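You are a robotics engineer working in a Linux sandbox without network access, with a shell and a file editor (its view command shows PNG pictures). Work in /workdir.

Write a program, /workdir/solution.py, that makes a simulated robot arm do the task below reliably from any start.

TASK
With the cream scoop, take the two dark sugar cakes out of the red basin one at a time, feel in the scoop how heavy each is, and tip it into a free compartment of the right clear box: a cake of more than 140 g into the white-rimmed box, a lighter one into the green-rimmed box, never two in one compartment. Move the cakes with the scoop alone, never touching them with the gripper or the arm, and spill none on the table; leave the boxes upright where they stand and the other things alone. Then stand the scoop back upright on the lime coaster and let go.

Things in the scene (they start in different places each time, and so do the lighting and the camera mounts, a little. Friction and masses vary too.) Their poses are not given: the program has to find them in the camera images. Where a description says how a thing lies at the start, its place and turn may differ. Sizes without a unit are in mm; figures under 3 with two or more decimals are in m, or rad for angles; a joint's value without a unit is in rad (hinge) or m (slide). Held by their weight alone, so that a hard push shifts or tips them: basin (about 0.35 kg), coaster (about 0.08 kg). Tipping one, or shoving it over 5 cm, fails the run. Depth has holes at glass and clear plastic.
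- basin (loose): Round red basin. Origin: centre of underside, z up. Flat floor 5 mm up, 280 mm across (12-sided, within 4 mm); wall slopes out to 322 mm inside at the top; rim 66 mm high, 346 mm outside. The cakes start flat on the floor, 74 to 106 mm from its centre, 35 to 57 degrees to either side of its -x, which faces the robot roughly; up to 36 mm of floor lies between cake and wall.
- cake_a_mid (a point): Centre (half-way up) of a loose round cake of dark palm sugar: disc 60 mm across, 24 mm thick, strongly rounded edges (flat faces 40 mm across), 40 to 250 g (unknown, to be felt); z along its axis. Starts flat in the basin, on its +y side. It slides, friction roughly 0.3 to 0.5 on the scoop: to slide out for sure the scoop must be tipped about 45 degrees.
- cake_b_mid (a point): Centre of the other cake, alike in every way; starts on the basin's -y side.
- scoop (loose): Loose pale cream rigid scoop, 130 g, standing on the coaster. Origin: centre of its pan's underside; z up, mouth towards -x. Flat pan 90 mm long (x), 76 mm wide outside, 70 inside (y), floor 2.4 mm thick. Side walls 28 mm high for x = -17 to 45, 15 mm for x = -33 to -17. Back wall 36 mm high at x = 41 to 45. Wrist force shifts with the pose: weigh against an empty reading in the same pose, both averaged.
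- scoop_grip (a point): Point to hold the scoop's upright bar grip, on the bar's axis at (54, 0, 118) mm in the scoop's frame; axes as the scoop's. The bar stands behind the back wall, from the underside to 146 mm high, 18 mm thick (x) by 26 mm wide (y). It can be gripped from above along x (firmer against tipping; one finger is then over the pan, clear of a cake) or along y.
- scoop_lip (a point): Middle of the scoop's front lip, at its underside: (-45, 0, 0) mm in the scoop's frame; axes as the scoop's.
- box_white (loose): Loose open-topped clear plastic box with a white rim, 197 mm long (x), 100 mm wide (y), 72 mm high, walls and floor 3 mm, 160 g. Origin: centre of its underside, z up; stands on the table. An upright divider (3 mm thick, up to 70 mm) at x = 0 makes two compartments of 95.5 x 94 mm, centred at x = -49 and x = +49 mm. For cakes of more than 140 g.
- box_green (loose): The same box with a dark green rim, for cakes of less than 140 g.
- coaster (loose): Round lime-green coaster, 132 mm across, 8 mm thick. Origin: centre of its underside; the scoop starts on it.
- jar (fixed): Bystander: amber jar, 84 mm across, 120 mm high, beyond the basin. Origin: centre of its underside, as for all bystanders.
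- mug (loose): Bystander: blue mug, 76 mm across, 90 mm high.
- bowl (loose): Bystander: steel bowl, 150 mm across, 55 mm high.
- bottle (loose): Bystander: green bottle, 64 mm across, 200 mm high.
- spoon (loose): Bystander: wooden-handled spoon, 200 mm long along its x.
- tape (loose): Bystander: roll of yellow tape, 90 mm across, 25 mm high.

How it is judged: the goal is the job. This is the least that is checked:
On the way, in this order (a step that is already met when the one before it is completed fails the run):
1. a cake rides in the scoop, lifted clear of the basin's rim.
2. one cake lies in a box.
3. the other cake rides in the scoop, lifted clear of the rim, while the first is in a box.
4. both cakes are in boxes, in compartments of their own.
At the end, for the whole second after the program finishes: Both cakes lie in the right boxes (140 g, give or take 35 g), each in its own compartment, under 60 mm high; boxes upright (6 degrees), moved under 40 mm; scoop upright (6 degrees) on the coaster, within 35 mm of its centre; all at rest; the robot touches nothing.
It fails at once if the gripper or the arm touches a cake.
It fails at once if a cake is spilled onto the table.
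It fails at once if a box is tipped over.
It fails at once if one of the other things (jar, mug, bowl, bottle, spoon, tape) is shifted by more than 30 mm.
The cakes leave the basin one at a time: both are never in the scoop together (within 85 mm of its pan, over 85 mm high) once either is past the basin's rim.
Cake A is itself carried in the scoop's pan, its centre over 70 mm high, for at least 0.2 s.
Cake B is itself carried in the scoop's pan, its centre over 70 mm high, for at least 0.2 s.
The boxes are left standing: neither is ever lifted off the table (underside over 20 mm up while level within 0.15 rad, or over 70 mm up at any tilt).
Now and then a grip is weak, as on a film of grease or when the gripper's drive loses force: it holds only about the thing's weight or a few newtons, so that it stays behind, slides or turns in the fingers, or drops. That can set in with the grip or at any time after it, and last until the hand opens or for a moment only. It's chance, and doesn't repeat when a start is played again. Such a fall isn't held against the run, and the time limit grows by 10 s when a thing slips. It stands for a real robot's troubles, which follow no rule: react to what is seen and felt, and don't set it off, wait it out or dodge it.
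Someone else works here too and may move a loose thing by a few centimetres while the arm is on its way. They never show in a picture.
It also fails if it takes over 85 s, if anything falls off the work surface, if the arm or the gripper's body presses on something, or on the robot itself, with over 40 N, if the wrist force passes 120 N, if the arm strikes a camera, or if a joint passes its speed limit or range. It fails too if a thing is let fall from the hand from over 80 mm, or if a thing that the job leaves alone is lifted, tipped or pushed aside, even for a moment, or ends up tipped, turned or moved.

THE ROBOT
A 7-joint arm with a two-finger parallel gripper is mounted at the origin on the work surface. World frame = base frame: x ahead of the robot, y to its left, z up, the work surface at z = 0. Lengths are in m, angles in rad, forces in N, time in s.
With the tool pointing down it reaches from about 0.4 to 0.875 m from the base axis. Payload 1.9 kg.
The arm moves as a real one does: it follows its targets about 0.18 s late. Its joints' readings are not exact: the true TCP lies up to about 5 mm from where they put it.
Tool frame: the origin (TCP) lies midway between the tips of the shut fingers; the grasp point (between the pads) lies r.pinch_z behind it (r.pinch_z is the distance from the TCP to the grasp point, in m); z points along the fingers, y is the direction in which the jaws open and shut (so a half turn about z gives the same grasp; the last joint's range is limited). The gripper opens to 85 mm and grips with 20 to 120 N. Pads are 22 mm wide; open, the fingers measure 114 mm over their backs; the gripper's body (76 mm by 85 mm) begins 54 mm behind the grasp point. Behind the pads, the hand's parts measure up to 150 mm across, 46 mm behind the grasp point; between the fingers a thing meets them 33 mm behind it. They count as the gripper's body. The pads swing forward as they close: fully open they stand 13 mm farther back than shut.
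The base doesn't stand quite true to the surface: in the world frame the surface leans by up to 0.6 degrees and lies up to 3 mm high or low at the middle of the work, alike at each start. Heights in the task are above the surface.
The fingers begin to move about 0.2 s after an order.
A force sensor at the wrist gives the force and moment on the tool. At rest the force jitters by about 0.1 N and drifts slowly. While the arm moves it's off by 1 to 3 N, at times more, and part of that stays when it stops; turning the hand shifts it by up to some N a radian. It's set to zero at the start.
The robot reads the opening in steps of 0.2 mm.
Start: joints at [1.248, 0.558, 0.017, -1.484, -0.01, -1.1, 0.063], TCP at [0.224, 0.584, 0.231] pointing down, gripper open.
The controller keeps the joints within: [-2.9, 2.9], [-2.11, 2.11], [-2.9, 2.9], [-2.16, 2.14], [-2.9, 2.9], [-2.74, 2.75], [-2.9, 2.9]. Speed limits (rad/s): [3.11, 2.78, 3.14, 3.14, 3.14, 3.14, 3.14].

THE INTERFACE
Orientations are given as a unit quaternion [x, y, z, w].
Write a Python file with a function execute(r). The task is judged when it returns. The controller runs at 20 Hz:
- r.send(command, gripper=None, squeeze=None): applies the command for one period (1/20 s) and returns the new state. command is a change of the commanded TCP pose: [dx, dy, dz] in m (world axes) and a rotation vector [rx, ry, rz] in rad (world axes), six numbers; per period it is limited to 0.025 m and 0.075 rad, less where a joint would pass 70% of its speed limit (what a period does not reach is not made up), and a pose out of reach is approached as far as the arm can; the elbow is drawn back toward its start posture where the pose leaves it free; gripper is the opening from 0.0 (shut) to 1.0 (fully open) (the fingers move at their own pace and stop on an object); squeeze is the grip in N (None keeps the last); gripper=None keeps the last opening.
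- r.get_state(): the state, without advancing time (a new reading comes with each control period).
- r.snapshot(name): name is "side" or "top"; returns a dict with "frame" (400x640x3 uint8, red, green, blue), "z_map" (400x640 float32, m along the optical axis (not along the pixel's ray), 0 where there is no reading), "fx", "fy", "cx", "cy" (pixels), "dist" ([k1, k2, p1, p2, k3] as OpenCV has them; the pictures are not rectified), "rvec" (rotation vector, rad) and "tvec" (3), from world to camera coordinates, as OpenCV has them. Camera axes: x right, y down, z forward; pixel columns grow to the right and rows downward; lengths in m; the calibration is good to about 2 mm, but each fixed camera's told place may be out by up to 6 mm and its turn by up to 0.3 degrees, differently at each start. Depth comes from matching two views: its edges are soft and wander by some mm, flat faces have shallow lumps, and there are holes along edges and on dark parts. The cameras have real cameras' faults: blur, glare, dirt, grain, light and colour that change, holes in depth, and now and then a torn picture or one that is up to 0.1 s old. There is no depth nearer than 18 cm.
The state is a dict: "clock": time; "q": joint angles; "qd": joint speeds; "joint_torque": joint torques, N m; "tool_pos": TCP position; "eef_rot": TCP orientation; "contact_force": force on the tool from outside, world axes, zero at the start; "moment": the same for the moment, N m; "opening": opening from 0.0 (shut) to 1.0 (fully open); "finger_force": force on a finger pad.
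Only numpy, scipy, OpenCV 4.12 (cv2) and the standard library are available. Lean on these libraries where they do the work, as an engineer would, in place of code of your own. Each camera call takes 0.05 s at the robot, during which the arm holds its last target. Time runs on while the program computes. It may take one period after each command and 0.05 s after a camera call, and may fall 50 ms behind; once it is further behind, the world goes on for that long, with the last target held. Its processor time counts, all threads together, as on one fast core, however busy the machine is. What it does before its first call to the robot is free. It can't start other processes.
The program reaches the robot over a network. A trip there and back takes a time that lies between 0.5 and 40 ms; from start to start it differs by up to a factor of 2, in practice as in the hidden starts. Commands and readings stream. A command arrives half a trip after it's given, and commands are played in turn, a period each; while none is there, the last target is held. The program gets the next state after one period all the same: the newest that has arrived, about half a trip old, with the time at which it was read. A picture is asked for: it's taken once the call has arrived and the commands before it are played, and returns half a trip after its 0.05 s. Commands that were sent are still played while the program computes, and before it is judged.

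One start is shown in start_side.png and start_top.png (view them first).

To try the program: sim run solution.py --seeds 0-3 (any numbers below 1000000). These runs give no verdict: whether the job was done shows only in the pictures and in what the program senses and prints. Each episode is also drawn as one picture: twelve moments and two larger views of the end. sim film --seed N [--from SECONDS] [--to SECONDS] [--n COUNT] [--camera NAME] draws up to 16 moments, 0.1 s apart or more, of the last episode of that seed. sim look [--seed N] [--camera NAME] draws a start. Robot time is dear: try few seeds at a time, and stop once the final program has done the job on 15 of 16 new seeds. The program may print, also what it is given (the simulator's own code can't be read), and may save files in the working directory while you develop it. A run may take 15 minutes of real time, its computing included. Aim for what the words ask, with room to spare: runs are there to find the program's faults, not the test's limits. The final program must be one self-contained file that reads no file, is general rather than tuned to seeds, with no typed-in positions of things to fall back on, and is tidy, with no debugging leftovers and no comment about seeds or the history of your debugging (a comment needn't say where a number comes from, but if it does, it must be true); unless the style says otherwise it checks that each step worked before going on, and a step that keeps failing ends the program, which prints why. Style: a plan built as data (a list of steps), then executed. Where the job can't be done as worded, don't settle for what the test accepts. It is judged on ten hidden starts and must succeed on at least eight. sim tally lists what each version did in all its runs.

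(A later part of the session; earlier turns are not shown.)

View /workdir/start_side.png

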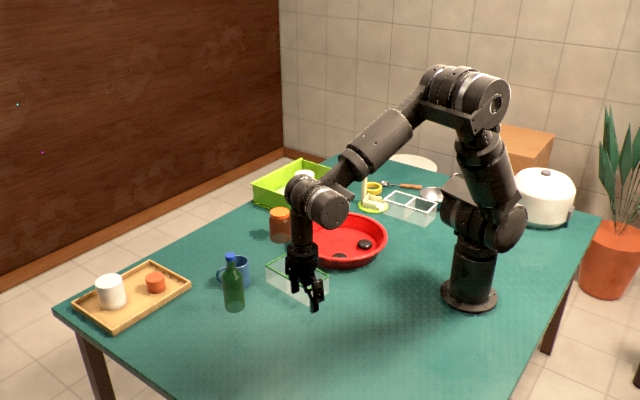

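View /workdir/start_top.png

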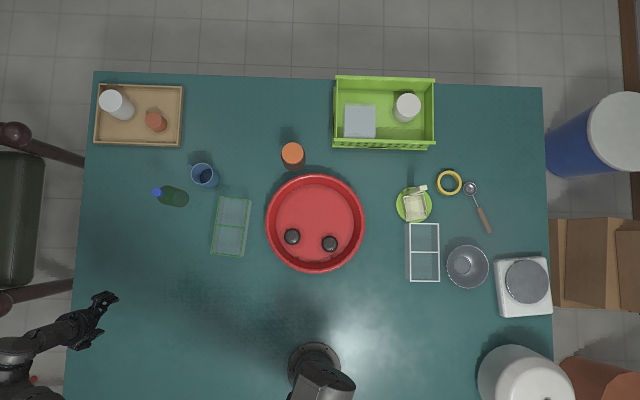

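```bash
cd /workdir; wc percept.py ctrl.py; cat percept.py
```

```bash
cd /workdir; head -c 29000 ctrl.py
```

```bash
cd /workdir; tail -c +29001 ctrl.py; cat wrap.py ctx.py t7.py t8.py t6.py
```

```text
  342  1951 15192 percept.py
  616  3440 31346 ctrl.py
  958  5391 46538 total
import itertools
from collections import Counter
from dataclasses import dataclass

import cv2
import numpy as np
from scipy.spatial.transform import Rotation as Rot

# ---------------------------------------------------------------- dimensions (m)
BASIN_OUTER_R, BASIN_RIM_Z, BASIN_FLOOR_R, BASIN_FLOOR_Z = 0.173, 0.066, 0.140, 0.005
CAKE_R, CAKE_H = 0.030, 0.024
BOX_L, BOX_W, BOX_H = 0.197, 0.100, 0.072
COMPARTMENT_X, COMPARTMENT_L = 0.049, 0.0955
COASTER_R, COASTER_H = 0.066, 0.008
SCOOP_L, SCOOP_HALF_W = 0.108, 0.038
LIP = np.array([-0.045, 0.0, 0.0])
GRIP_POINT = np.array([0.054, 0.0, 0.120])    # on the bar's axis, scoop frame
SCOOP_BLOCKS = 1e-3 * np.array([              # (low corner, high corner), scoop frame
    [[-45, -38, 0], [45, 38, 2.4]], [[41, -38, 0], [45, 38, 36]], [[45, -13, 0], [63, 13, 146]],
    [[-17, 35, 0], [45, 38, 28]], [[-17, -38, 0], [45, -35, 28]],
    [[-33, 35, 0], [-17, 38, 15]], [[-33, -38, 0], [-17, -35, 15]]])


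# ---------------------------------------------------------------- geometry
def pose(p=(0, 0, 0), yaw=0.0, pitch=0.0, roll=0.0):
    T = np.eye(4)
    T[:3, :3] = Rot.from_euler("ZYX", [yaw, pitch, roll]).as_matrix()
    T[:3, 3] = p
    return T


def apply(T, points):
    return np.asarray(points) @ T[:3, :3].T + T[:3, 3]


def yaw_of(T):
    return np.arctan2(T[1, 0], T[0, 0])


def wrap(angle):
    return (angle + np.pi) % (2 * np.pi) - np.pi


def heading(angle):
    return np.array([np.cos(angle), np.sin(angle), 0.0])


# ---------------------------------------------------------------- cameras
class View:
    """One camera's picture, in a frame whose z is the height above the table."""
    AREA = (0.15, -0.70, 0.95, 0.70)          # the arm's reach: x0, y0, x1, y1
    CELL = 0.004

    def __init__(self, shots, to_world):
        shot = shots[-1]
        self.K = np.array([[shot["fx"], 0, shot["cx"]], [0, shot["fy"], shot["cy"]], [0, 0, 1]])
        frame = np.median([s["frame"] for s in shots], 0) if len(shots) > 1 else shot["frame"]
        self.rgb = cv2.GaussianBlur(cv2.undistort(frame.astype(np.float32), self.K, shot["dist"]), (0, 0), 0.6)
        self.depth = shot["z_map"]
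        to_camera = np.eye(4)
        to_camera[:3, :3], to_camera[:3, 3] = cv2.Rodrigues(shot["rvec"])[0], shot["tvec"]
        self.to_camera = to_camera @ to_world
        self.eye = np.linalg.inv(self.to_camera)[:3, 3]
        self.P = (self.K @ self.to_camera[:3]).astype(np.float32)
        self.front = cv2.erode(np.where(self.depth > 0, self.depth, 9).astype(np.float32), np.ones((3, 3), np.uint8))
        self.cache = {}

    def cloud(self, step=3):
        v, u = np.nonzero(self.depth[::step, ::step])
        z = self.depth[v * step, u * step]
        rays = np.c_[u * step, v * step, np.ones(len(u))] @ np.linalg.inv(self.K).T
        return apply(np.linalg.inv(self.to_camera), rays * z[:, None])

    def feature(self, name):
        """An image that is high on things of the named colour."""
        if name not in self.cache:
            r, g, b = cv2.split(self.rgb)
            total = r + g + b + 30
            low, high = cv2.min(cv2.min(r, g), b) + 20, cv2.max(cv2.max(r, g), b) + 20
            warmth = lambda: np.minimum(np.log((r + 10) / (g + 10)), 0)
            self.cache[name] = {
                "red": lambda: 1.5 * (r - g) / total,
                "lime": lambda: 3 * (0.6 * g + 0.4 * np.minimum(r, g) - b - np.maximum(r - g, 0)) / total,
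                "cream": lambda: np.log(low) + warmth(),
                "pale": lambda: 0.3 * np.log(low) + 1.7 * np.log(low / high) + 0.5 * warmth(),
                "yellowish": lambda: 0.5 * np.log(low) + 3 * np.log((np.minimum(r, g) + 10) / (b + 10)),
                "dark": lambda: -np.log(np.maximum(r, g) + 20),
                "white": lambda: np.log(r + 20) + warmth(),
                "green": lambda: 8 * (g - 0.5 * (r + b)) / total,
                "hole": lambda: (self.depth == 0).astype(np.float32),
            }[name]()
        return self.cache[name]

    def project(self, points):
        h = np.asarray(points, np.float32) @ self.P[:, :3].T + self.P[:, 3]
        return h[..., 0] / h[..., 2], h[..., 1] / h[..., 2], h[..., 2]

    def sample(self, image, points, how=cv2.INTER_LINEAR):
        u, v, _ = self.project(points)
        return cv2.remap(image, np.atleast_2d(u), np.atleast_2d(v), how,
                         borderMode=cv2.BORDER_REPLICATE).reshape(u.shape)

    def hidden(self, points):
        """Whether something (as a rule the arm) stands well in front of each point."""
        return self.sample(self.front, points, cv2.INTER_NEAREST) < self.project(points)[2] - 0.16

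    def blank_scoop(self, T):
        """From now on, counts whatever the scoop at pose T covers as hidden."""
        for block in SCOOP_BLOCKS:
            corners = list(itertools.product(*(block + [[-0.006], [0.006]]).T))
            u, v, _ = self.project(apply(T, corners))
            cv2.fillConvexPoly(self.front, cv2.convexHull(np.c_[u, v].round().astype(np.int32)), 0)

    def plan_view(self, name, height):
        """A feature as a map over the table at the given height, and the cells' positions."""
        x0, y0, x1, y1 = self.AREA
        x, y = np.meshgrid(np.arange(x0, x1, self.CELL), np.arange(y0, y1, self.CELL))
        cells = np.dstack([x, y, np.full_like(x, height)])
        return self.sample(self.feature(name), cells), cells


def fit_table(view):
    """The pose of the table's plane in the view's frame, from the depth map."""
    p = view.cloud()
    x0, y0, x1, y1 = View.AREA
    p = p[(p[:, 0] > x0) & (p[:, 0] < x1) & (p[:, 1] > y0) & (p[:, 1] < y1) & (abs(p[:, 2]) < 0.025)]
    A, keep = np.c_[p[:, :2], np.ones(len(p))], np.ones(len(p), bool)
    for _ in range(6):
        a, b, c = np.linalg.lstsq(A[keep], p[keep, 2], rcond=None)[0]
        miss = p[:, 2] - A @ (a, b, c)
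        keep = abs(miss) < 2.2 * miss[keep].std()
    return pose((0, 0, c), pitch=-a, roll=b)


# ---------------------------------------------------------------- outline models
@dataclass
class Outline:
    """Points on a thing's edges, each paired with points beside it that should show less of its colour."""
    colour: str
    on: np.ndarray
    beside: list


def circle(colour, radius, z, gap=0.004):
    a = np.linspace(0, 2 * np.pi, 48, endpoint=False)
    ring = lambda r: np.c_[r * np.cos(a), r * np.sin(a), np.full_like(a, z)]
    return Outline(colour, ring(radius - gap), [ring(radius + gap)])


def box_rim(colour):
    x, y = BOX_L / 2 - 0.002, BOX_W / 2 - 0.002
    along = [(s, e, BOX_H) for e in (-y, y) for s in np.r_[-0.088:-0.01:8j, 0.01:0.088:8j]]
    across = [(e, s, BOX_H) for e in (-x, 0, x) for s in np.linspace(-0.038, 0.038, 10)]
    on = np.array(along + across)
    normal = 0.008 * np.array([(0, 1, 0)] * len(along) + [(1, 0, 0)] * len(across))
    return Outline(colour, on, [on + normal, on - normal])


def scoop_model(view, T, colour="cream", below=np.inf, gap=0.004):
    """The scoop's silhouette as the view would see it at pose T."""
    eye = apply(np.linalg.inv(T), view.eye)
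    points, normals = [], []
    for (low, high), axis in itertools.product(SCOOP_BLOCKS, range(3)):
        n = int((high - low)[axis] / 0.007)
        for ends in itertools.product((low, high), repeat=2):
            p = np.empty((n, 3))
            p[:, axis] = low[axis] + (np.arange(n) + 0.5) * (high - low)[axis] / max(n, 1)
            p[:, axis - 1], p[:, axis - 2] = ends[0][axis - 1], ends[1][axis - 2]
            points.append(p)
            normals.append(np.tile(np.eye(3)[axis], (n, 1)))
    p = np.vstack(points)
    n = np.cross(np.vstack(normals), p - eye)
    n /= np.linalg.norm(n, axis=1, keepdims=True) + 1e-9
    p, n = np.vstack([p, p]), np.vstack([n, -n])

    def covered(q):
        t = (SCOOP_BLOCKS[None] - eye) / ((q - eye)[:, None, None] + 1e-12)
        return (t.min(2).max(2) < t.max(2).min(2)).any(1)

    edge = ~covered(p + 2e-4 * n) & ~covered(p + gap * n) & covered(p - gap * n) & (p[:, 2] < below)
    return Outline(colour, p[edge] - gap * n[edge], [p[edge] + gap * n[edge]])


# A model gives the outline to look for when a view sees the thing at about the pose T.
def basin_model(view, T):
    return circle("red", BASIN_OUTER_R, BASIN_RIM_Z - 0.003)


def coaster_model(view, T):
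    return circle("lime", COASTER_R, 0.75 * COASTER_H)


def cake_model(view, T):
    return circle("dark", CAKE_R, 0.0)


def standing_scoop_model(view, T):
    return scoop_model(view, T, "pale")       # from above: the walls' shadows in the pan must not count


def held_scoop_model(view, T):
    return scoop_model(view, T, below=0.09)   # the fingers cover the rest


def scoop_over_box_model(view, T):
    return scoop_model(view, T, "yellowish", below=0.09)    # a white rim must not count


def box_model(colour):
    return lambda view, T: box_rim(colour)


def match(view, outline, poses):
    """For each pose: the mean edge contrast (-1 to 1; hidden points count 0) and the share in sight."""
    R, t = poses[:, :3, :3].transpose(0, 2, 1).astype(np.float32), poses[:, None, :3, 3].astype(np.float32)
    place = lambda points: points.astype(np.float32) @ R + t
    image, on = view.feature(outline.colour), place(outline.on)
    beside = np.max([view.sample(image, place(b)) for b in outline.beside], 0)
    seen = ~view.hidden(on)
    return (np.tanh((view.sample(image, on) - beside) / 0.4) * seen).mean(1), seen.mean(1)


def planar_grid(T, reach, step, turn, turn_step):
    span = lambda r, s: np.arange(-round(r / s), round(r / s) + 1) * s
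    dx, dy, da = (g.ravel() for g in np.meshgrid(span(reach, step), span(reach, step), span(turn, turn_step)))
    poses = np.tile(T, (len(dx), 1, 1))
    poses[:, :3, :3] = Rot.from_rotvec(np.outer(da, (0, 0, 1))).as_matrix() @ T[:3, :3]
    poses[:, 0, 3] += dx
    poses[:, 1, 3] += dy
    return poses


@dataclass
class Fit:
    T: np.ndarray
    contrast: float                           # over the points in sight
    seen: float

    @property
    def score(self):
        return self.contrast * self.seen


def fit(views, model, T, reach, turn=0.0):
    """Slide and turn a model over the table about T, coarse to fine, to where its edges show best."""
    for step, turn_step in ((0.005, 0.08), (0.002, 0.03), (0.0005, 0.008)):
        poses = planar_grid(T, reach, step, turn, turn_step)
        score, seen = np.mean([match(v, model(v, T), poses) for v in views], 0)
        best = np.argmax(score)
        T, reach, turn = poses[best], reach and step, turn and turn_step
    return Fit(T, score[best] / max(seen[best], 0.05), seen[best])


def blob_peaks(view, name, height, kernels, count, apart):
    """The places on the table where a feature best fits one of the kernels, with that kernel's index."""
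    image, cells = view.plan_view(name, height)
    responses = np.array([cv2.filter2D(image, -1, k, borderType=cv2.BORDER_REPLICATE) for k in kernels])
    response, peaks = responses.max(0), []
    for _ in range(count):
        at = np.unravel_index(np.argmax(response), response.shape)
        peaks.append((cells[at][:2], int(np.argmax(responses[:, at[0], at[1]]))))
        response[np.linalg.norm(cells - cells[at], axis=2) < apart] = -np.inf
    return peaks


def kernel(plus, minus, size):
    x, y = np.meshgrid(*[np.arange(-round(size / View.CELL), round(size / View.CELL) + 1) * View.CELL] * 2)
    a, b = plus(x, y), minus(x, y) & ~plus(x, y)
    return (a / a.sum() - b / b.sum()).astype(np.float32)


def ring_kernel(inner, outer):
    return kernel(lambda x, y: (np.hypot(x, y) > inner) & (np.hypot(x, y) < outer),
                  lambda x, y: abs(np.hypot(x, y) - outer - 0.012) < 0.010, outer + 0.025)


def find_basin(top):
    (xy, _), = blob_peaks(top, "red", BASIN_RIM_Z, [ring_kernel(0.12, BASIN_OUTER_R)], 1, 0)
    return fit([top], basin_model, pose((*xy, 0)), 0.015)


def find_scoop(top, near, reach):
    """The scoop standing within reach of a point: its bar's top shows in the depth map, its heading in the picture."""
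    cloud = top.cloud(step=1)
    cloud = cloud[np.linalg.norm(cloud[:, :2] - near[:2], axis=1) < reach + 0.2]
    tall = cloud[(cloud[:, 2] > 0.09) & (cloud[:, 2] < 0.19)]
    tall = tall[np.linalg.norm(tall[:, :2] - near[:2], axis=1) < reach + GRIP_POINT[0] + 0.02]
    best = Fit(np.eye(4), 0.0, 0.0)
    for _ in range(4):
        if not len(tall):
            break
        peak = tall[np.argmax(tall[:, 2])]
        close = np.linalg.norm(tall[:, :2] - peak[:2], axis=1) < 0.04
        bar = tall[close & (tall[:, 2] > peak[2] - 0.025)].mean(0)
        tall = tall[~close]
        if np.sum((np.linalg.norm(cloud[:, :2] - bar[:2], axis=1) < 0.07) & (cloud[:, 2] > 0.09)) > 130:
            continue                          # too bulky for the bar
        options = []
        for yaw in np.radians(np.arange(-180, 180, 12)):
            T = pose((*bar[:2], near[2]), yaw) @ pose((-GRIP_POINT[0], 0, 0))
            poses = planar_grid(T, 0.012, 0.004, 0, 1)
            score = match(top, standing_scoop_model(top, T), poses)[0]
            options.append((score.max(), poses[np.argmax(score)]))
        found = fit([top], standing_scoop_model, max(options, key=lambda o: o[0])[1], 0.005, 0.16)
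        best = max(best, found, key=lambda f: f.score)
    return best


def find_coaster(top):
    """The best lime ring that lies low on the table."""
    cloud, rings = top.cloud(), [Fit(np.eye(4), 0.0, 0.0)]
    for xy, _ in blob_peaks(top, "lime", COASTER_H, [ring_kernel(0.05, COASTER_R)], 8, 0.05):
        heights = cloud[np.linalg.norm(cloud[:, :2] - xy, axis=1) < COASTER_R + 0.025, 2]
        if len(heights) and np.mean(heights < 0.05) > 0.8:
            rings.append(fit([top], coaster_model, pose((*xy, 0)), 0.02))
    return max(rings, key=lambda f: f.score)


def find_boxes(top):
    """The boxes are the two box-sized holes in the depth map; the rim's colour tells which is which."""
    def rectangle(a, rim):
        return lambda x, y: ((abs(x * np.cos(a) + y * np.sin(a)) < BOX_L / 2 + rim)
                             & (abs(y * np.cos(a) - x * np.sin(a)) < BOX_W / 2 + rim))
    yaws = np.radians(np.arange(-90, 90, 15))
    kernels = [kernel(rectangle(a, 0), rectangle(a, 0.03), 0.155) for a in yaws]
    fits = [{c: fit([top], box_model(c), pose((*xy, 0), yaws[k]), 0.025, 0.24) for c in ("white", "green")}
            for xy, k in blob_peaks(top, "hole", BOX_H / 2, kernels, 2, 0.12)]
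    fits.sort(key=lambda f: f["white"].contrast - f["green"].contrast)
    return {"green": fits[0]["green"], "white": fits[1]["white"]}


def find_cakes(top, basin):
    """The cakes that show on the basin's floor."""
    poses = planar_grid(pose(basin[:3, 3] + (0, 0, BASIN_FLOOR_Z + CAKE_H / 2)), 0.125, 0.005, 0, 1)
    poses = poses[np.linalg.norm(poses[:, :2, 3] - basin[:2, 3], axis=1) < 0.125]
    score, cakes = match(top, cake_model(top, None), poses)[0], []
    for _ in range(2):
        cake = fit([top], cake_model, poses[np.argmax(score)], 0.005)
        score[np.linalg.norm(poses[:, :3, 3] - cake.T[:3, 3], axis=1) < 1.7 * CAKE_R] = -1
        if cake.score > 0.2:
            cakes.append(cake)
    return cakes
```

```text


# ---------------------------------------------------------------- the arm
PERIOD = 0.05
AT_LIP = pose(LIP)
BAR_OPENING = 0.018 / 0.085
SQUEEZE = 100.0


class StepFailed(Exception):
    """A step did not have its effect; it may be tried again."""


class GripLost(Exception):
    """The scoop has moved in the fingers, or left them."""


def up(height):
    return pose((0, 0, height))


def bearing(p):
    return np.arctan2(p[1], p[0])


class Arm:
    """Moves the scoop's lip (or where it would be if the scoop were held) to poses in the table frame."""

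    def __init__(self, robot, table):
        self.robot, self.table = robot, table
        self.state = robot.get_state()
        self.target = self.tool()
        hand = np.eye(4)                      # fingers down the bar, jaws along the scoop's x
        hand[:3, :3], hand[:3, 3] = [[0, 1, 0], [1, 0, 0], [0, 0, -1]], GRIP_POINT - (0, 0, robot.pinch_z)
        self.ideal_hold = np.linalg.inv(hand) @ AT_LIP
        self.hold = self.ideal_hold           # the lip in the tool frame
        self.must = None                      # what the fingers have to report at every period

    def tool(self):
        T = pose(self.state["tool_pos"])
        T[:3, :3] = Rot.from_quat(self.state["eef_rot"]).as_matrix()
        return T

    def lip(self, commanded=False):
        return np.linalg.inv(self.table) @ (self.target if commanded else self.tool()) @ self.hold

    def scoop(self):
        return self.lip() @ np.linalg.inv(AT_LIP)

    def lip_is_at(self, height):
        """Puts the hold right, once the lip's true height is known by touch."""
        self.hold = self.hold @ up(height - self.lip()[2, 3])

    def wrench(self):
        return np.r_[self.state["contact_force"], self.state["moment"]]

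    def step(self, lip=None, **fingers):
        goal = self.target if lip is None else self.table @ lip @ np.linalg.inv(self.hold)
        turn = Rot.from_matrix(goal[:3, :3] @ self.target[:3, :3].T).as_rotvec()
        self.state = self.robot.send(np.r_[goal[:3, 3] - self.target[:3, 3], turn], **fingers)
        self.target = goal
        if self.must and not self.must():
            raise GripLost("the grip has gone weak" if self.has_bar() else "the scoop has left the fingers")

    def has_bar(self):
        return self.state["opening"] > BAR_OPENING / 2

    def grips_firmly(self):
        return abs(self.state["opening"] - BAR_OPENING) < 0.045 and self.state["finger_force"] > 0.3 * SQUEEZE

    def wait(self, seconds, **fingers):
        """Holds the target; returns the mean wrench meanwhile."""
        readings = []
        for _ in range(round(seconds / PERIOD)):
            self.step(**fingers)
            readings.append(self.wrench())
        return np.mean(readings, 0)

    def move(self, goal, speed=0.4, turn_speed=1.35, until=None):
        """A straight move with ramped speed; True if until() ended it early."""
        def coordinates(T):
            yaw, pitch, roll = Rot.from_matrix(T[:3, :3]).as_euler("ZYX")
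            middle = bearing(T[:3, 3]) - np.pi / 2          # of the last joint's range
            return np.r_[T[:3, 3], middle + wrap(yaw - middle), pitch, roll]

        a, b = coordinates(self.lip(commanded=True)), coordinates(goal)
        cruise = max(np.linalg.norm((b - a)[:3]) / speed, np.linalg.norm((b - a)[3:]) / turn_speed,
                     abs(b[3] - a[3] - bearing(b) + bearing(a)) / 1.7)
        ramp = np.clip(cruise, 0.1, 0.3)
        count = int(np.ceil((cruise + ramp) / PERIOD))
        t = (np.arange(count) + 0.5) / count * (cruise + ramp)
        progress = np.cumsum(np.minimum(ramp, np.minimum(t, t[::-1])))
        for share in progress / progress[-1]:
            c = a + share * (b - a)
            self.step(pose(c[:3], *c[3:]))
            if until and until():
                self.step(self.lip())         # take back what the arm had yet to follow
                return True
        return False

    def reach(self, goal, **pace):
        """Moves and comes to rest at the goal, making up for anything that the controller cut short."""
        for _ in range(3):
            self.move(goal, **pace)
            self.wait(0.35)
            for _ in range(6):
                miss = np.linalg.inv(self.target) @ self.tool()
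                if np.linalg.norm(miss[:3, 3]) < 0.004 and Rot.from_matrix(miss[:3, :3]).magnitude() < 0.015:
                    return
                self.step()
            self.target = self.tool()
        raise StepFailed("the arm does not reach its goal")

    def lower(self, goal, speed, force):
        """Moves towards the goal until something pushes back; True if it did."""
        free = self.wait(0.1)[2]
        touched = lambda: self.wrench()[2] - free > force
        if self.move(goal, speed, until=touched):
            return True
        self.wait(0.25)
        return touched()

    def close(self):
        self.wait(0.95, gripper=0.0, squeeze=SQUEEZE)
        self.must = self.grips_firmly

    def open(self):
        self.must = None
        self.wait(0.65, gripper=1.0)


# ---------------------------------------------------------------- the job
HEAVY_KG, GRAVITY = 0.140, 9.81
CARRY_Z = 0.120                               # of the lip: the whole scoop clears the boxes and the basin
CARRY_PITCH = np.radians(11)                  # mouth up
SEAT_PITCH = np.radians(29)                   # steep enough for a cake to slide to the back wall
DIG_PITCH = np.radians(-8)                    # mouth down, so that only the lip meets the floor
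SEATED_LEVER, FRONT_LEVER = 0.097, 0.130      # wrist sensor to cake, horizontally, at CARRY_PITCH
POUR_TIME = (0.0, 1.2, 1.8, 2.6)
POUR_TILT = (11, 32, 40, 47)                  # degrees, mouth down
POUR_AHEAD = (0.031, 0.031, 0.024, -0.014)    # the lip, ahead of the compartment's centre
MIN_CONTRAST = 0.2


def distance(A, B):
    return np.linalg.norm(A[:2, 3] - B[:2, 3])


@dataclass
class Run:
    """The lip's straight way across the basin's floor."""
    start: np.ndarray
    yaw: float
    length: float

    def at(self, s, z, pitch):
        return pose(self.start - s * heading(self.yaw) + (0, 0, z), self.yaw, pitch)


def plan_run(basin, cake, others):
    """A way through the cake to the wall: square to it, as far as the wrist and the other cake allow."""
    centre, offset = basin[:3, 3], (cake - basin)[:3, 3] * (1, 1, 0)
    options = []
    for yaw in bearing(centre) - np.pi / 2 + np.radians(np.arange(-156, 157, 2)):
        forward, left = -heading(yaw), heading(yaw - np.pi / 2)
        aside = offset @ left
        if offset @ forward < 0 or abs(aside) > 0.06:
            continue
        half_chord = np.sqrt((BASIN_FLOOR_R - 0.0005) ** 2 - (abs(aside) + SCOOP_HALF_W) ** 2)
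        first = max(SCOOP_L + 0.01 - half_chord, min(offset @ forward - 0.1, -0.012))
        run = Run(centre + aside * left + first * forward, yaw, half_chord - first)
        gaps = [np.hypot(*np.maximum(0, (abs(q @ left) - SCOOP_HALF_W, -SCOOP_L - q @ forward))) - CAKE_R
                for q in (other[:3, 3] - run.start for other in others)]
        crowding = max(0, 0.008 - min(gaps, default=1))
        options.append((abs(wrap(yaw - bearing(-offset))) + 60 * crowding, run))
    if not options:
        raise StepFailed("the scoop cannot get behind the cake")
    return min(options, key=lambda o: o[0])[1]


def pour_pose(compartment, degrees, ahead):
    """The lip so far ahead of the compartment's centre, and as deep as the rim behind it allows."""
    tilt = np.radians(degrees)
    z = BOX_H + 0.004 / np.cos(tilt) - (ahead + COMPARTMENT_L / 2) * np.tan(tilt)
    return compartment @ pose((-ahead, 0, z), pitch=-tilt)


class Job:
    def __init__(self, robot):
        self.robot = robot
        self.frames = {}                      # camera -> the table frame in its idea of the world
        self.run = None                       # the way to the cake in hand
        self.lifted = False                   # whether the scoop has been taken from where it stood
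        self.loaded = False                   # whether a cake may be in the pan
        self.dropped_at = None                # where the scoop left the hand
        self.filled = []                      # (box colour, compartment's side)
        self.allowance = np.zeros(3)          # away from a rim that the lip has met

    # ---- seeing
    def look(self, camera, shots=1):
        pictures = [self.robot.snapshot(camera) for _ in range(shots)]
        if camera not in self.frames:
            self.frames[camera] = fit_table(View(pictures[-1:], np.eye(4)))
        return View(pictures, self.frames[camera])

    def both(self):
        return [self.look("top"), self.look("side")]

    def follow(self, model, T, views, turn=0.0, least=0.12, gain=1.15):
        """A thing's pose now: the old one, unless it shows clearly better somewhere near."""
        found, stay = fit(views, model, T, 0.06, turn), fit(views, model, T, 0.0)
        print(f"DBG   follow {model(views[0], T).colour} d={distance(found.T, T)*1e3:.1f} dyaw={np.degrees(wrap(yaw_of(found.T)-yaw_of(T))):.1f} c={found.contrast:.2f} seen={found.seen:.2f} stay={stay.contrast:.2f}/{stay.seen:.2f}")
        return found.T if stay.seen > 0.15 and found.score > max(least, gain * stay.score + 0.02) else T

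    def see_basin(self, top):
        basin = self.follow(basin_model, self.basin, [top])
        self.cakes = [pose((basin - self.basin)[:3, 3]) @ cake for cake in self.cakes]
        self.basin = basin

    def see_cake(self, top):
        """Updates the basin and the next cake; True if that cake lies where it was thought to."""
        before = self.cakes[0]
        self.see_basin(top)
        cake = self.follow(cake_model, self.cakes[0], [top], least=0.35)
        if distance(cake, self.basin) < BASIN_FLOOR_R - 0.02 and all(distance(cake, c) > 0.04 for c in self.cakes[1:]):
            self.cakes[0] = cake
        return distance(before, self.cakes[0]) < 0.008

    def see_boxes(self, top):
        top.blank_scoop(self.arm.scoop())
        for colour, box in self.boxes.items():
            self.boxes[colour] = self.follow(box_model(colour), box, [top], 0.24, least=0.3)

    def slid_pose(self, views):
        """The scoop's pose if it has clearly slid or swung between the pads, else None."""
        S = self.arm.scoop()
        slips = np.array(list(itertools.product((-0.004, 0, 0.004), np.arange(-0.008, 0.009, 0.004),
                                                np.arange(-0.044, 0.013, 0.004), np.radians(np.arange(-24, 25, 3)))))
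        poses = np.tile(np.eye(4), (len(slips), 1, 1))
        poses[:, :3, :3] = Rot.from_rotvec(np.outer(slips[:, 3], (1, 0, 0))).as_matrix()
        poses[:, :3, 3] = slips[:, :3]
        poses = S @ pose(GRIP_POINT) @ poses @ pose(-GRIP_POINT)
        score = sum(match(v, held_scoop_model(v, S), poses)[0] for v in views)
        firm = (abs(slips[:, 2]) < 0.005) & (abs(slips[:, 3]) < np.radians(4))
        best = np.argmax(score)
        print(f"DBG   hold {np.round(slips[best,:3]*1e3)} roll={np.degrees(slips[best,3]):.0f} score={score[best]:.2f} firm={score[firm].max():.2f}")
        return poses[best] if score[best] > max(0.5, 1.2 * score[firm].max() + 0.08) else None

    def has_slid(self, views):
        """Whether two looks agree that the scoop has moved in the hand; if so, the hold is put right."""
        slid = None if self.slid_pose(views) is None else self.slid_pose(self.both())
        if slid is not None:
            self.arm.hold = self.arm.hold @ np.linalg.inv(self.arm.lip()) @ slid @ AT_LIP
        return slid is not None

    def look_holding(self):
        views = self.both()
        if self.has_slid(views):
            raise GripLost("the scoop has slid in the fingers")
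        return views

    # ---- taking the scoop
    def survey(self):
        """Finds everything from above, and brings the side camera into line with that."""
        top, side = self.look("top", 3), self.look("side", 3)
        basin, coaster, boxes = find_basin(top), find_coaster(top), find_boxes(top)
        cakes = find_cakes(top, basin.T)
        scoop = find_scoop(top, coaster.T[:3, 3] + (0, 0, COASTER_H), 0.03)
        things = {"basin": basin, "coaster": coaster, "scoop": scoop, **{f"{c} box": b for c, b in boxes.items()}}
        print("DBG", {k: (np.round(f.T[:2, 3], 3).tolist(), round(np.degrees(yaw_of(f.T))), round(float(f.contrast), 2)) for k, f in {**things, **dict(enumerate(cakes))}.items()})
        unseen = [name for name, f in things.items() if f.contrast < MIN_CONTRAST] + ["cakes"] * (len(cakes) < 2)
        if unseen:
            raise StepFailed(f"cannot make out the {', '.join(unseen)}")
        self.basin, self.coaster, self.scoop = basin.T, coaster.T, scoop.T
        self.boxes = {colour: box.T for colour, box in boxes.items()}
        self.cakes = sorted((cake.T for cake in cakes), key=lambda T: -T[1, 3])
        marks = [(3, scoop_model(side, scoop.T), scoop.T)] + [(1, box_rim(c), T) for c, T in self.boxes.items()]
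        shifts = planar_grid(np.eye(4), 0.024, 0.001, 0, 1)
        score = sum(weight * match(side, outline, shifts @ T)[0] for weight, outline, T in marks)
        self.frames["side"] = self.frames["side"] @ shifts[np.argmax(score)]
        self.arm = Arm(self.robot, self.frames["top"])

    def grasp(self):
        """Looks at the scoop from beside it, where the arm does not cover it, then takes the bar and lifts."""
        arm = self.arm
        arm.hold, self.lifted = arm.ideal_hold, False
        above = lambda: self.scoop @ up(0.075) @ AT_LIP
        for _ in range(3):
            if np.linalg.norm((arm.lip() - self.scoop @ AT_LIP)[:3, 3]) > 0.02:
                arm.reach(pose(0.07 * heading(bearing(self.scoop[:3, 3]) - np.pi / 2)) @ above(), speed=0.49)
                self.scoop = self.follow(standing_scoop_model, self.scoop, [self.look("top")], 0.32, 0.3, gain=1.3)
                arm.move(above())
            if arm.lower(self.scoop @ AT_LIP, 0.12, 8.0):
                arm.move(above())
                raise StepFailed("the hand met something on its way down to the grip")
            before, self.scoop = self.scoop, self.follow(scoop_model, self.scoop, self.both(), 0.32, gain=1.5)
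            if distance(before, self.scoop) < 0.016:
                break
            arm.move(up(0.075) @ arm.lip(commanded=True))
        else:
            raise StepFailed("the scoop does not stay in one place")
        goal = self.scoop @ AT_LIP
        arm.move(goal, speed=0.08)
        arm.close()
        arm.lip_is_at(goal[2, 3])
        arm.move(goal @ pose((0.005, 0, 0.03), pitch=CARRY_PITCH / 2), speed=0.1)
        arm.move(goal @ pose((0.008, 0, CARRY_Z - goal[2, 3]), pitch=CARRY_PITCH * self.loaded), speed=0.25)
        self.lifted = True

    def calibrate(self):
        """Turns the scoop in sight of the top camera, to tell that camera's error from the bar's place in the pads."""
        arm = self.arm
        arm.reach(pose((*self.scoop[:2, 3], CARRY_Z), bearing(self.scoop[:3, 3]) - np.radians(75)) @ AT_LIP)
        views, expected = self.look_holding(), arm.scoop()
        top, side = (fit([v], held_scoop_model, expected, 0.02, 0.04) for v in views)
        if top.score < 0.1:
            raise StepFailed("the scoop does not show in the hand")
        across = self.scoop[:2, 1]            # along here the pads took the bar where the camera put it
        A = np.vstack([np.c_[np.eye(2), expected[:2, 1]], np.r_[across, 1], 0.15 * np.eye(3)])
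        *error, offset = np.linalg.lstsq(A, np.r_[(top.T - expected)[:2, 3], np.zeros(4)], rcond=None)[0]
        print(f"DBG   cal err={np.round(np.array(error)*1e3,1)} off={offset*1e3:.1f} top={top.contrast:.2f}/{top.seen:.2f} side={side.contrast:.2f}/{side.seen:.2f} {np.round((side.T-top.T)[:2,3]*1e3,1)}")
        arm.table = arm.table @ pose((-error[0], -error[1], 0))
        arm.hold = arm.hold @ pose((0, offset, 0))
        if side.score > 2 * MIN_CONTRAST:
            self.frames["side"] = self.frames["side"] @ pose((side.T - top.T)[:3, 3])
        self.see_cake(views[0])
        self.see_boxes(views[0])

    # ---- one cake
    def aim(self):
        """Stands over the basin, lined up on the next cake, and takes the empty reading there."""
        self.arm.must = self.arm.grips_firmly
        for _ in range(4):
            self.run = plan_run(self.basin, self.cakes[0], self.cakes[1:])
            self.weighing_pose = self.run.at(0.05, CARRY_Z, CARRY_PITCH)
            self.arm.reach(self.weighing_pose)
            self.empty = self.arm.wait(0.6)
            if self.see_cake(self.look_holding()[0]):
                self.run = plan_run(self.basin, self.cakes[0], self.cakes[1:])
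                return
        raise StepFailed("the cake does not stay in one place")

    def dig(self):
        """Lands the lip on the floor while moving (the joints stick when still), and slides it under the cake."""
        arm, run = self.arm, self.run

        def withdraw(s, why):
            arm.move(run.at(max(0, s - 0.02), 0.04, 0), speed=0.1)
            arm.move(self.weighing_pose)
            raise StepFailed(why)

        s, z, landed, blocked = 0.0, BASIN_FLOOR_Z + 0.007, False, 0
        arm.move(run.at(0, CARRY_Z - 0.05, DIG_PITCH), speed=0.25)
        free = arm.wrench()
        if arm.move(run.at(0, z, DIG_PITCH), speed=0.12, until=lambda: arm.wrench()[2] - free[2] > 5):
            if arm.lip()[2, 3] > BASIN_FLOOR_Z + 0.7 * CAKE_H:
                withdraw(0, "the scoop met something above the basin's floor")
            arm.lip_is_at(BASIN_FLOOR_Z)
            arm.move(run.at(0, z, DIG_PITCH))
        arm.wait(0.2)
        if not self.see_cake(self.look("top")):
            withdraw(0, "the cake has been moved")
        free, self.loaded = arm.wait(0.15), True
        while s < run.length and blocked < 4:
            load = arm.wrench() - free
            if landed:
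                z += 1e-5 * (load[2] - 5.5)
            elif load[2] > 1.5 and s > 0.008:
                print(f"DBG   floor {arm.lip()[2,3]*1e3:.1f} at {s*1e3:.0f}")
                arm.lip_is_at(BASIN_FLOOR_Z)
                landed, z = True, BASIN_FLOOR_Z - 0.0003
            else:
                z -= 0.010 * PERIOD
            blocked = blocked + 1 if -load[3:] @ heading(run.yaw + np.pi / 2) > 0.38 else 0
            s = min(run.length, s + (0.06 if landed else 0.04) * PERIOD)
            arm.step(run.at(s, z, DIG_PITCH))
            print(f"TRC {s*1e3:.0f} {z*1e3:.1f} {arm.lip()[2,3]*1e3:.2f} F {-load[:3]@heading(run.yaw):.1f} {load[2]:.1f} M {load[3:]@heading(run.yaw):.2f} {-load[3:]@heading(run.yaw+np.pi/2):.2f}")
            if load[2] > 30 or (not landed and s > 0.085):
                self.loaded = False
                withdraw(s, "the lip does not slide along the floor")
        if blocked > 1: print(f"DBG   blocked {blocked}")
        arm.wait(0.15)
        arm.move(run.at(s + 0.003, z + 0.027, CARRY_PITCH), speed=0.06, turn_speed=0.6)

    def weigh(self):
        """Slides the cake to the back wall, where its lever is known, and reads both force and moment."""
        arm, run = self.arm, self.run
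        if distance(arm.lip(), self.basin) > BASIN_FLOOR_R + 0.01:
            arm.move(self.weighing_pose, speed=0.3)
        arm.move(run.at(run.length - 0.025, max(0.085, arm.lip()[2, 3]), SEAT_PITCH), speed=0.15, turn_speed=0.7)
        arm.wait(0.3)
        arm.reach(self.weighing_pose, speed=0.2, turn_speed=0.7)
        top = self.look_holding()[0]
        self.see_basin(top)
        change = arm.wait(0.6) - self.empty
        by_force = -change[2] / GRAVITY
        by_moment = -change[3:] @ heading(yaw_of(self.weighing_pose) + np.pi / 2) / (GRAVITY * SEATED_LEVER)
        print(f"DBG   weigh force {by_force*1e3:.0f} g moment {by_moment*1e3:.0f} g")
        if by_moment < 0.02:
            self.loaded = False
            raise StepFailed("the scoop came up empty")
        if abs(by_moment - by_force) < 0.035:
            self.mass = 0.7 * by_moment + 0.3 * by_force
        else:
            self.mass = np.clip(by_force, by_moment * SEATED_LEVER / FRONT_LEVER, by_moment)
        colour = "white" if self.mass > HEAVY_KG else "green"
        self.slot = next((colour, side) for side in (1, -1) if (colour, side) not in self.filled)
        self.see_boxes(top)

    def compartment(self):
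        """The chosen compartment's frame, with the mouth away from the base, so that the arm unfolds as it tips."""
        colour, side = self.slot
        box = self.boxes[colour]
        yaw = wrap(2 * yaw_of(box)) / 2
        return pose(box[:3, 3] + side * COMPARTMENT_X * heading(yaw), yaw + np.pi)

    def look_at_boxes(self):
        """Moves the hand to midway between the boxes, where the arm hides neither of them."""
        middle = np.mean([box[1, 3] for box in self.boxes.values()])
        self.arm.reach(pose((self.basin[0, 3], middle + 0.06, CARRY_Z), np.radians(-130), CARRY_PITCH * self.loaded))
        top = self.look("top")
        self.see_boxes(top)
        return top

    def carry(self):
        """Brings the lip over the compartment, and allows for how far off it shows there."""
        arm, colour, certain = self.arm, self.slot[0], False
        for _ in range(3):
            arm.reach(self.compartment() @ pose((-0.058, 0, CARRY_Z - 0.01), pitch=np.radians(4)), speed=0.3)
            top, box = self.look_holding()[0], self.boxes[colour]
            seen = fit([top], scoop_over_box_model, arm.scoop(), 0.018)
            top.blank_scoop(seen.T)
            now = self.follow(box_model(colour), box, [top], 0.24, least=0.1, gain=1.5)
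            print("DBG   aim error", np.round((seen.T - arm.scoop())[:3, 3] * 1e3, 1), round(seen.score, 2), np.round(arm.state['q'], 2))
            in_place = distance(box, now) < 0.01 and abs(wrap(yaw_of(now) - yaw_of(box))) < 0.06
            if certain or in_place and fit([top], box_model(colour), now, 0.0).contrast > MIN_CONTRAST:
                error = (seen.T - arm.scoop())[:3, 3] * (seen.score > 0.35)
                error[0] = np.clip(error[0], -0.007, 0.003)
                self.pour_frame = pose(-error) @ self.compartment() @ pose(self.allowance)
                return
            self.look_at_boxes()
            certain = distance(box, self.boxes[colour]) < 0.005
        raise StepFailed("the box does not stay in one place")

    def enter(self):
        """Dips the lip below the rim, at a slope on which the cake still stays put."""
        arm, frame = self.arm, self.pour_frame
        hover, self.unpressed = arm.lip(commanded=True), arm.wait(0.1)
        load = lambda: arm.wrench() - self.unpressed
        touched = lambda: load()[2] > 5
        if (arm.move(frame @ pose((-POUR_AHEAD[0], 0, BOX_H + 0.011), pitch=np.radians(-3)), 0.08, until=touched)
                or arm.move(pour_pose(frame, POUR_TILT[0], POUR_AHEAD[0]), 0.028, until=touched)):
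            self.allowance += (0, -0.006 * np.sign(load()[3:] @ frame[:3, 0]), 0)
            self.allowance[2] = max(self.allowance[2] + 0.002, arm.lip()[2, 3] - BOX_H)
            arm.move(hover, speed=0.15)
            raise StepFailed("the lip met the box's rim")

    def pour(self):
        """Lets the cake slide to the far wall, then draws the lip back from under it, so that it lies down flat."""
        arm, frame, lift = self.arm, self.pour_frame, 0.0
        arm.must = arm.has_bar                # a cake that has begun to slide cannot be taken back
        for t in np.arange(PERIOD, POUR_TIME[-1] + 0.35, PERIOD):
            lift += 5e-5 * max(0, arm.wrench()[2] - self.unpressed[2] - 6)
            arm.step(up(lift) @ pour_pose(frame, np.interp(t, POUR_TIME, POUR_TILT), np.interp(t, POUR_TIME, POUR_AHEAD)))
        print(f"DBG   lift {lift*1e3:.1f}")
        self.loaded, self.allowance = False, np.zeros(3)
        arm.move(frame @ pose((0, 0, CARRY_Z - 0.01), pitch=np.radians(-10)), speed=0.15, turn_speed=0.9)

    def confirm(self):
        """Checks that the cake lies in its compartment."""
        top, colour = self.look_at_boxes(), self.slot[0]
        cake = fit([top], cake_model, self.compartment() @ up(0.003 + CAKE_H / 2), 0.02)
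        print(f"DBG   cake in box {cake.contrast:.2f}/{cake.seen:.2f} at {np.round(apply(np.linalg.inv(self.compartment()), cake.T[:3, 3]) * 1e3)}")
        if cake.score < 0.1:
            self.loaded = True
            raise StepFailed("no cake shows in the compartment")
        print(f"a cake of {self.mass * 1e3:.0f} g lies in the {colour}-rimmed box")
        self.filled.append(self.slot)
        self.cakes.pop(0)
        self.see_basin(top)

    # ---- letting go
    def stand(self, place):
        """Lowers the scoop until it stands at the place, and opens the hand."""
        arm, goal = self.arm, place @ AT_LIP
        if arm.lip()[2, 3] > goal[2, 3] + 0.01:
            start, free = arm.lip(commanded=True), arm.wait(0.1)[2]
            arm.move(up(0.01) @ goal, speed=0.12, until=lambda: arm.wrench()[2] - free > 5)
            arm.wait(0.2)
            if arm.lip()[2, 3] > goal[2, 3] + 0.025:
                arm.move(start, speed=0.15)
                raise StepFailed("the scoop met something on its way down")
        arm.lower(up(-0.008) @ goal, 0.013, 2.0)
        arm.open()
        self.scoop, self.lifted = place, False

    def put_back(self):
        arm = self.arm
        arm.must = arm.has_bar                # it is on its way down in any case
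        yaw = bearing(self.coaster[:3, 3]) - np.radians(75)

        def place():
            """In the middle of the coaster, unless the basin's rim overhangs that."""
            outward = heading(bearing((self.coaster - self.basin)[:3, 3]))
            shift = np.clip(BASIN_OUTER_R + COASTER_R - distance(self.coaster, self.basin), 0, 0.02)
            return pose(self.coaster[:3, 3] + shift * outward + (0, 0, COASTER_H), yaw) @ pose((-0.005, 0, 0))

        for _ in range(4):
            arm.reach(up(CARRY_Z - COASTER_H) @ place() @ AT_LIP)
            views, before = self.both(), self.coaster
            self.has_slid(views)
            views[0].blank_scoop(arm.scoop())
            self.coaster = self.follow(coaster_model, before, views[:1], least=0.2)
            if distance(before, self.coaster) < 0.008:
                break
        self.stand(place())

    def inspect(self):
        """Clears the grip and checks that the scoop stands on the coaster."""
        self.arm.move(up(0.1) @ self.arm.lip(commanded=True), speed=0.25)
        self.arm.wait(0.3)
        views = self.both()
        self.coaster = self.follow(coaster_model, self.coaster, views[:1])
        scoop = fit(views, scoop_model, self.scoop, 0.04, 0.24)
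        print(f"DBG   final {scoop.contrast:.2f}/{scoop.seen:.2f} off {distance(scoop.T, self.coaster)*1e3:.0f}")
        if scoop.contrast < 0.35 or distance(scoop.T, self.coaster) > 0.028:
            raise GripLost("the scoop does not stand in the middle of the coaster")
        print("the scoop stands on the coaster")

    def release(self):
        """After a slip: stands the scoop down, if the hand still has it, and opens the hand."""
        arm = self.arm
        arm.must = None
        arm.wait(0.2)
        if not arm.has_bar() or arm.state["opening"] > 0.7:
            self.dropped_at = arm.scoop()
            arm.open()
            arm.hold = arm.ideal_hold
            arm.move(pose((*arm.lip()[:2, 3], 0.16), yaw_of(self.dropped_at)), speed=0.25)
            return
        if not self.lifted and arm.scoop()[2, 3] < self.scoop[2, 3] + 0.003:
            arm.open()
            return
        arm.must = arm.has_bar
        self.has_slid(self.both())
        now = arm.scoop()
        over_basin = distance(now, self.basin) < BASIN_FLOOR_R
        if not self.lifted:
            self.stand(self.scoop)
        elif self.run and (self.loaded or over_basin and now[2, 3] < 0.09):
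            if not over_basin:
                arm.move(pose((*arm.lip()[:2, 3], CARRY_Z), yaw_of(now), CARRY_PITCH), speed=0.2)
            if now[2, 3] > 0.05 or not over_basin:
                arm.move(self.run.at(0.025, CARRY_Z, CARRY_PITCH), speed=0.3)
            arm.move(self.run.at(0.025, max(0.03, min(0.06, arm.lip()[2, 3])), CARRY_PITCH / 2), speed=0.15)
            self.stand(self.run.at(0.025, BASIN_FLOOR_Z, 0) @ np.linalg.inv(AT_LIP))
        else:
            self.put_back()

    def search(self):
        """After a drop: swings the arm out of the way and looks for the scoop, and for the cakes."""
        arm, last = self.arm, self.dropped_at
        if last is None:
            return
        here, there = bearing(arm.lip()[:3, 3]), bearing(last[:3, 3])
        away = max(there + 0.7, 0.25) if there < 0.25 and here < there + 0.3 else min(there - 0.7, -0.6)
        arm.reach(pose(yaw=away - here) @ arm.lip(commanded=True), speed=0.49)
        top = self.look("top", 3)
        self.see_basin(top)
        scoop = find_scoop(top,
```

```text
 np.r_[last[:2, 3], BASIN_FLOOR_Z], 0.1)
        print(f"DBG   found {scoop.contrast:.2f}/{scoop.seen:.2f} {np.round(scoop.T[:3, 3], 3)} {np.degrees(yaw_of(scoop.T)):.0f}")
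        if scoop.score < 0.35:
            raise StepFailed("the scoop does not show standing upright")
        self.scoop, self.dropped_at = scoop.T, None
        if distance(scoop.T, self.basin) > BASIN_OUTER_R:
            self.scoop[2, 3] = COASTER_H if distance(scoop.T, self.coaster) < COASTER_R else 0.0
        cakes = [cake.T for cake in find_cakes(top, self.basin) if cake.score > 0.4]
        if cakes and len(cakes) == len(self.cakes):
            self.cakes = sorted(cakes, key=lambda T: -distance(T, self.cakes[-1]))


# ---------------------------------------------------------------- the plan
@dataclass
class Step:
    action: str                               # a method of Job
    retry: int = 0                            # the step to go on with if it fails, counted from this one
    resume: int = 0                           # the same, once the scoop has been gripped anew


ONE_CAKE = [Step("aim"), Step("dig", retry=-1, resume=1), Step("weigh", retry=-2), Step("carry", resume=-1),
            Step("enter", retry=-1, resume=-2), Step("pour", resume=1), Step("confirm", retry=-4)]
PLAN = [Step("survey"), Step("grasp", resume=1), Step("calibrate"), *ONE_CAKE, *ONE_CAKE,
        Step("put_back"), Step("inspect", resume=-1)]
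REGRIP = [Step("release"), Step("search"), Step("grasp")]
MAX_FAILURES = 4


def execute(r):
    job, at, detour, failures = Job(r), 0, [], Counter()
    while at < len(PLAN):
        step = detour[0] if detour else PLAN[at]
        print(f"DBG {r.get_state()['clock']:.1f} {step.action}")
        try:
            getattr(job, step.action)()
        except (StepFailed, GripLost) as trouble:
            print(f"{step.action}: {trouble}")
            failures[step.action, len(job.filled)] += 1
            if failures[step.action, len(job.filled)] == MAX_FAILURES:
                print(f"giving up, because '{step.action}' keeps failing")
                return
            if not detour:
                at += step.resume if isinstance(trouble, GripLost) else step.retry
            if isinstance(trouble, GripLost):
                detour = REGRIP
        else:
            at, detour = at + (not detour), detour[1:]


import pickle as _pk, builtins as _b, time as _t
_inner = execute
_CTX=[]; _look=Job.look
def _lk(self,c,shots=1):
    v=_look(self,c,shots)
    _CTX.append(dict(cam=c,t=self.robot.get_state()['clock'],shot=self.robot.last_shot,frame=self.frames[c],step=self.robot.step))
    if hasattr(self,'arm'): _CTX[-1].update(scoop=self.arm.scoop(),boxes=dict(self.boxes),slot=getattr(self,'slot',None),stand=self.scoop,basin=self.basin)
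    return v
Job.look=_lk
class _R:
    def __init__(s, r): s.r=r; s.pinch_z=r.pinch_z; s.log=[]; s.txt=[]; s.step=''
    def get_state(s): return s.r.get_state()
    def send(s,*a,**k):
        st=s.r.send(*a,**k); s.log.append(st); return st
    def snapshot(s,n):
        s.last_shot=s.r.snapshot(n); return s.last_shot
def execute(r):
    w=_R(r); _CTX.clear(); n=f'data/r{int(_t.time()*1000)%100000000}'; _b.print(n)
    def pr(*a):
        t=' '.join(map(str,a)); w.txt.append(t)
        if t.startswith('DBG') and t[4].isdigit(): w.step=t[4:]
        if not t.startswith('TRC'): _b.print(t.replace('DBG ',''))
    globals()['print']=pr
    try: _inner(w)
    finally:
        _pk.dump((w.log,w.txt),open(n+'.log','wb'))
        for i in range(0,len(_CTX),25): _pk.dump(_CTX[i:i+25],open(f'{n}.c{i//25}','wb'))
from percept import *
import pickle,glob
def ctx(n): return sum((pickle.load(open(f,'rb')) for f in sorted(glob.glob(f'data/r{n}.c*'))),[])
def V(c): return View([c['shot']],c['frame'])
def crop(v,p,items=(),h=45,f=6,img=None):
    im=v.rgb[...,::-1].clip(0,255).astype('u1') if img is None else cv2.cvtColor(img.clip(0,255).astype('u1'),cv2.COLOR_GRAY2BGR)
    u,w,_=v.project(np.array(p)); u=int(np.clip(u,h,640-h));w=int(np.clip(w,h,400-h))
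    im=cv2.resize(im[w-h:w+h,u-h:u+h],None,fx=f,fy=f,interpolation=cv2.INTER_CUBIC)
    for m,T,col in items:
        o=m(v,T); a,b,_=v.project(apply(T,(o.on+o.beside[0])/2 if len(o.beside)==1 else o.on))
        for x,y in zip(a,b): cv2.circle(im,(int((x-u+h+.5)*f),int((y-w+h+.5)*f)),1,col,-1)
    return im
def sheet(ims,n):
    ims=ims+[ims[0]*0]*(-len(ims)%n); cv2.imwrite('a.png',np.vstack([np.hstack(ims[i:i+n]) for i in range(0,len(ims),n)]))
from ctx import *
import mod,types
mod.print=lambda *a:None
g=np.random.default_rng(0); J=mod.Job(None); errs=[]; det={k:[] for k in ('none','dz10','dz16','dz30','roll8','roll15')}
for n in (18400979,18401246,18401115,18400874):
  C=ctx(n)
  for c,c2 in zip(C,C[1:]):
    st=c['step'].split()[1]
    if c['cam']=='top' and c2['cam']=='side' and st in('carry','aim','weigh','put_back'):
        vs=[V(c),V(c2)]; gp=pose(GRIP_POINT)
        for k,D in (('none',pose()),('dz10',pose((0,0,.01))),('dz16',pose((0,0,.016))),('dz30',pose((0,0,.03))),('roll8',pose(roll=.14)),('roll15',pose(roll=-.26))):
            S=c['scoop']@gp@D@np.linalg.inv(gp); J.arm=types.SimpleNamespace(scoop=lambda:S); det[k].append(J.slid_pose(vs) is not None)
        if st=='carry':
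            v=vs[0]; v.blank_scoop(fit([v],scoop_over_box_model,c['scoop'],.018).T); col=c['slot'][0]; B=c['boxes'][col]; e=[]
            for i in range(10):
                a=g.uniform(0,6.3); P=pose(B[:3,3]+g.uniform(.02,.05)*heading(a),yaw_of(B)+g.uniform(-.15,.15))
                e.append(round(mod.distance(J.follow(box_model(col),P,[v],.24,least=.1,gain=1.5),B)*1e3))
            print(n,col,e)
print({k:np.mean(v).round(2) for k,v in det.items()})
from ctx import *
import percept,os,sys
runs=[os.path.basename(f)[1:-4] for f in sorted(glob.glob('data/r*.log'))]
def col(v,wl,wc,o=15):
    r,g,b=cv2.split(np.log(v.rgb+o)); return cv2.merge([wl*(r+g+b)/3,wc*(r-g),wc*(g-b)])
def samp(v,im,P):
    u,w,_=v.project(P); return cv2.remap(im,u,w,cv2.INTER_LINEAR,borderMode=cv2.BORDER_REPLICATE)
def score(v,o,poses,kind):
    R,t=poses[:,:3,:3].transpose(0,2,1).astype('f4'),poses[:,None,:3,3].astype('f4'); on=o.on.astype('f4')@R+t; of=o.beside[0].astype('f4')@R+t; seen=~v.hidden(on)
    if isinstance(kind,str): im=v.feature(kind); d=samp(v,im,on)-samp(v,im,of)
    elif kind[0]=='u': im=col(v,*kind[1:]); d=np.linalg.norm(samp(v,im,on)-samp(v,im,of),axis=-1)
    else:
        im=col(v,1,1); ref=np.array(kind[3:5] if v.eye[1]<.5 else kind[5:7],'f4')
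        f=(kind[1]*im[...,0]-kind[2]*np.linalg.norm(im[...,1:]-ref,axis=-1)).astype('f4'); d=samp(v,f,on)-samp(v,f,of)
    return (np.tanh(d/.4)*seen).sum(1)/np.maximum(seen.sum(1).max(),1),seen.mean()
K=['cream','yellowish',('u',.6,1.5),('u',.3,2),('c',.15,3,0,.15,.07,.3),('c',.0,4,0,.15,.07,.3)]
def job(n):
    out=[]
    for c in ctx(n):
        st=c['step'].split()[1]
        if st not in('calibrate','aim','weigh','carry','put_back','grasp','inspect') or (n in('18701448','18782651') and c['t']>11) or (n=='18701433' and c['t']>10.5) or (n=='18701377' and c['t']>25) or n in('18069275',) : continue
        T=c['stand'] if st in('grasp','inspect') else c['scoop']; v=V(c); o=scoop_model(v,T,below=.09 if st not in('grasp','inspect') else .13)
        P=planar_grid(T,.045,.003,0,1); row=[]
        for k in K:
            s,seen=score(v,o,P,k); i=s.argmax(); d=P[i,:2,3]-T[:2,3]; far=np.linalg.norm(P[:,:2,3]-P[i,:2,3],axis=1)>.018
            row.append((*d*1e3,s[i],s[far].max()))
        if seen>.3: out.append((n,c['step'],c['cam'],np.array(row)))
    return out
if __name__=='__main__':
    from multiprocessing import Pool
    R=sum(Pool(4).map(job,runs),[])
    for cam in('top','side'):
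        A=np.array([r[3] for r in R if r[2]==cam]); med=np.median(A[:,:,:2],1,keepdims=True); dev=np.linalg.norm(A[:,:,:2]-med,axis=2)
        print(cam,len(A))
        for j,k in enumerate(K): print('  ',k,'dev>5:',(dev[:,j]>5).sum(),'d>18:',(np.linalg.norm(A[:,j,:2],axis=1)>18).sum(),'score pct',np.percentile(A[:,j,2],[0,5,50]).round(2),'margin',np.percentile(A[:,j,2]-A[:,j,3],[0,5,20,50]).round(2))
    for r in R:
        if np.ptp(r[3][:,:2],axis=0).max()>9: print(r[0],r[1],r[2],' | '.join('%3.0f %3.0f %.2f %.2f'%tuple(x) for x in r[3]))
from ctx import *
import time
sets=[(f,pickle.load(open(f,'rb'))['top'][:3]) for f in sorted(glob.glob('data/g*.pkl'))]+[(n,[ctx(n)[0]['shot']]) for n in (18069275,18069123,18068982,18069183)]
def feat(v,a,b_,w):
    r,g,b=cv2.split(v.rgb); lo=np.minimum(np.minimum(r,g),b)+20; hi=np.maximum(np.maximum(r,g),b)+20
    v.cache['cream']=a*np.log(lo)+b_*np.log(lo/hi)+w*np.minimum(np.log((r+10)/(g+10)),0)
P=[(1,0,1),(.6,1,.5),(.4,1.5,.5)]
ims=[]
for n,sh in sets:
    top=View(sh,fit_table(View(sh[-1:],np.eye(4)))); c=find_coaster(top); o='%2d %3.0f %4.0f %.2f'%(len(ims),*c.T[:2,3]*1e3,c.contrast); F=[]
    cl=top.cloud(1); k=cl[np.linalg.norm(cl[:,:2]-c.T[:2,3],axis=1)<.09,2]; o+=' n%d max%.3f'%((k>.09).sum(),k.max())
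    for p in P:
        feat(top,*p); t=time.process_time(); f=find_scoop(top,c.T[:3,3]+(0,0,.008),.03); F.append(f); o+=' | %3.0f %4.0f %3.0f %.2f'%(*f.T[:2,3]*1e3,np.degrees(yaw_of(f.T)),f.contrast)
    print(o,'%.2f'%(time.process_time()-t)); ims.append(crop(top,c.T[:3,3]+(0,0,.03),[(scoop_model,F[1].T,(255,0,255))],h=30,f=5))
sheet(ims,6)
for n in (18068982,18069183):
  for c in ctx(n):
    if c['step'].split()[1] in('calibrate','aim','carry','put_back'):
        v=V(c);o=c['step']+c['cam']
        for p in P: feat(v,*p); f=fit([v],held_scoop_model,c['scoop'],.012); o+=' | %5.1f %5.1f %.2f'%(*(f.T-c['scoop'])[:2,3]*1e3,f.contrast)
        print(o)
```

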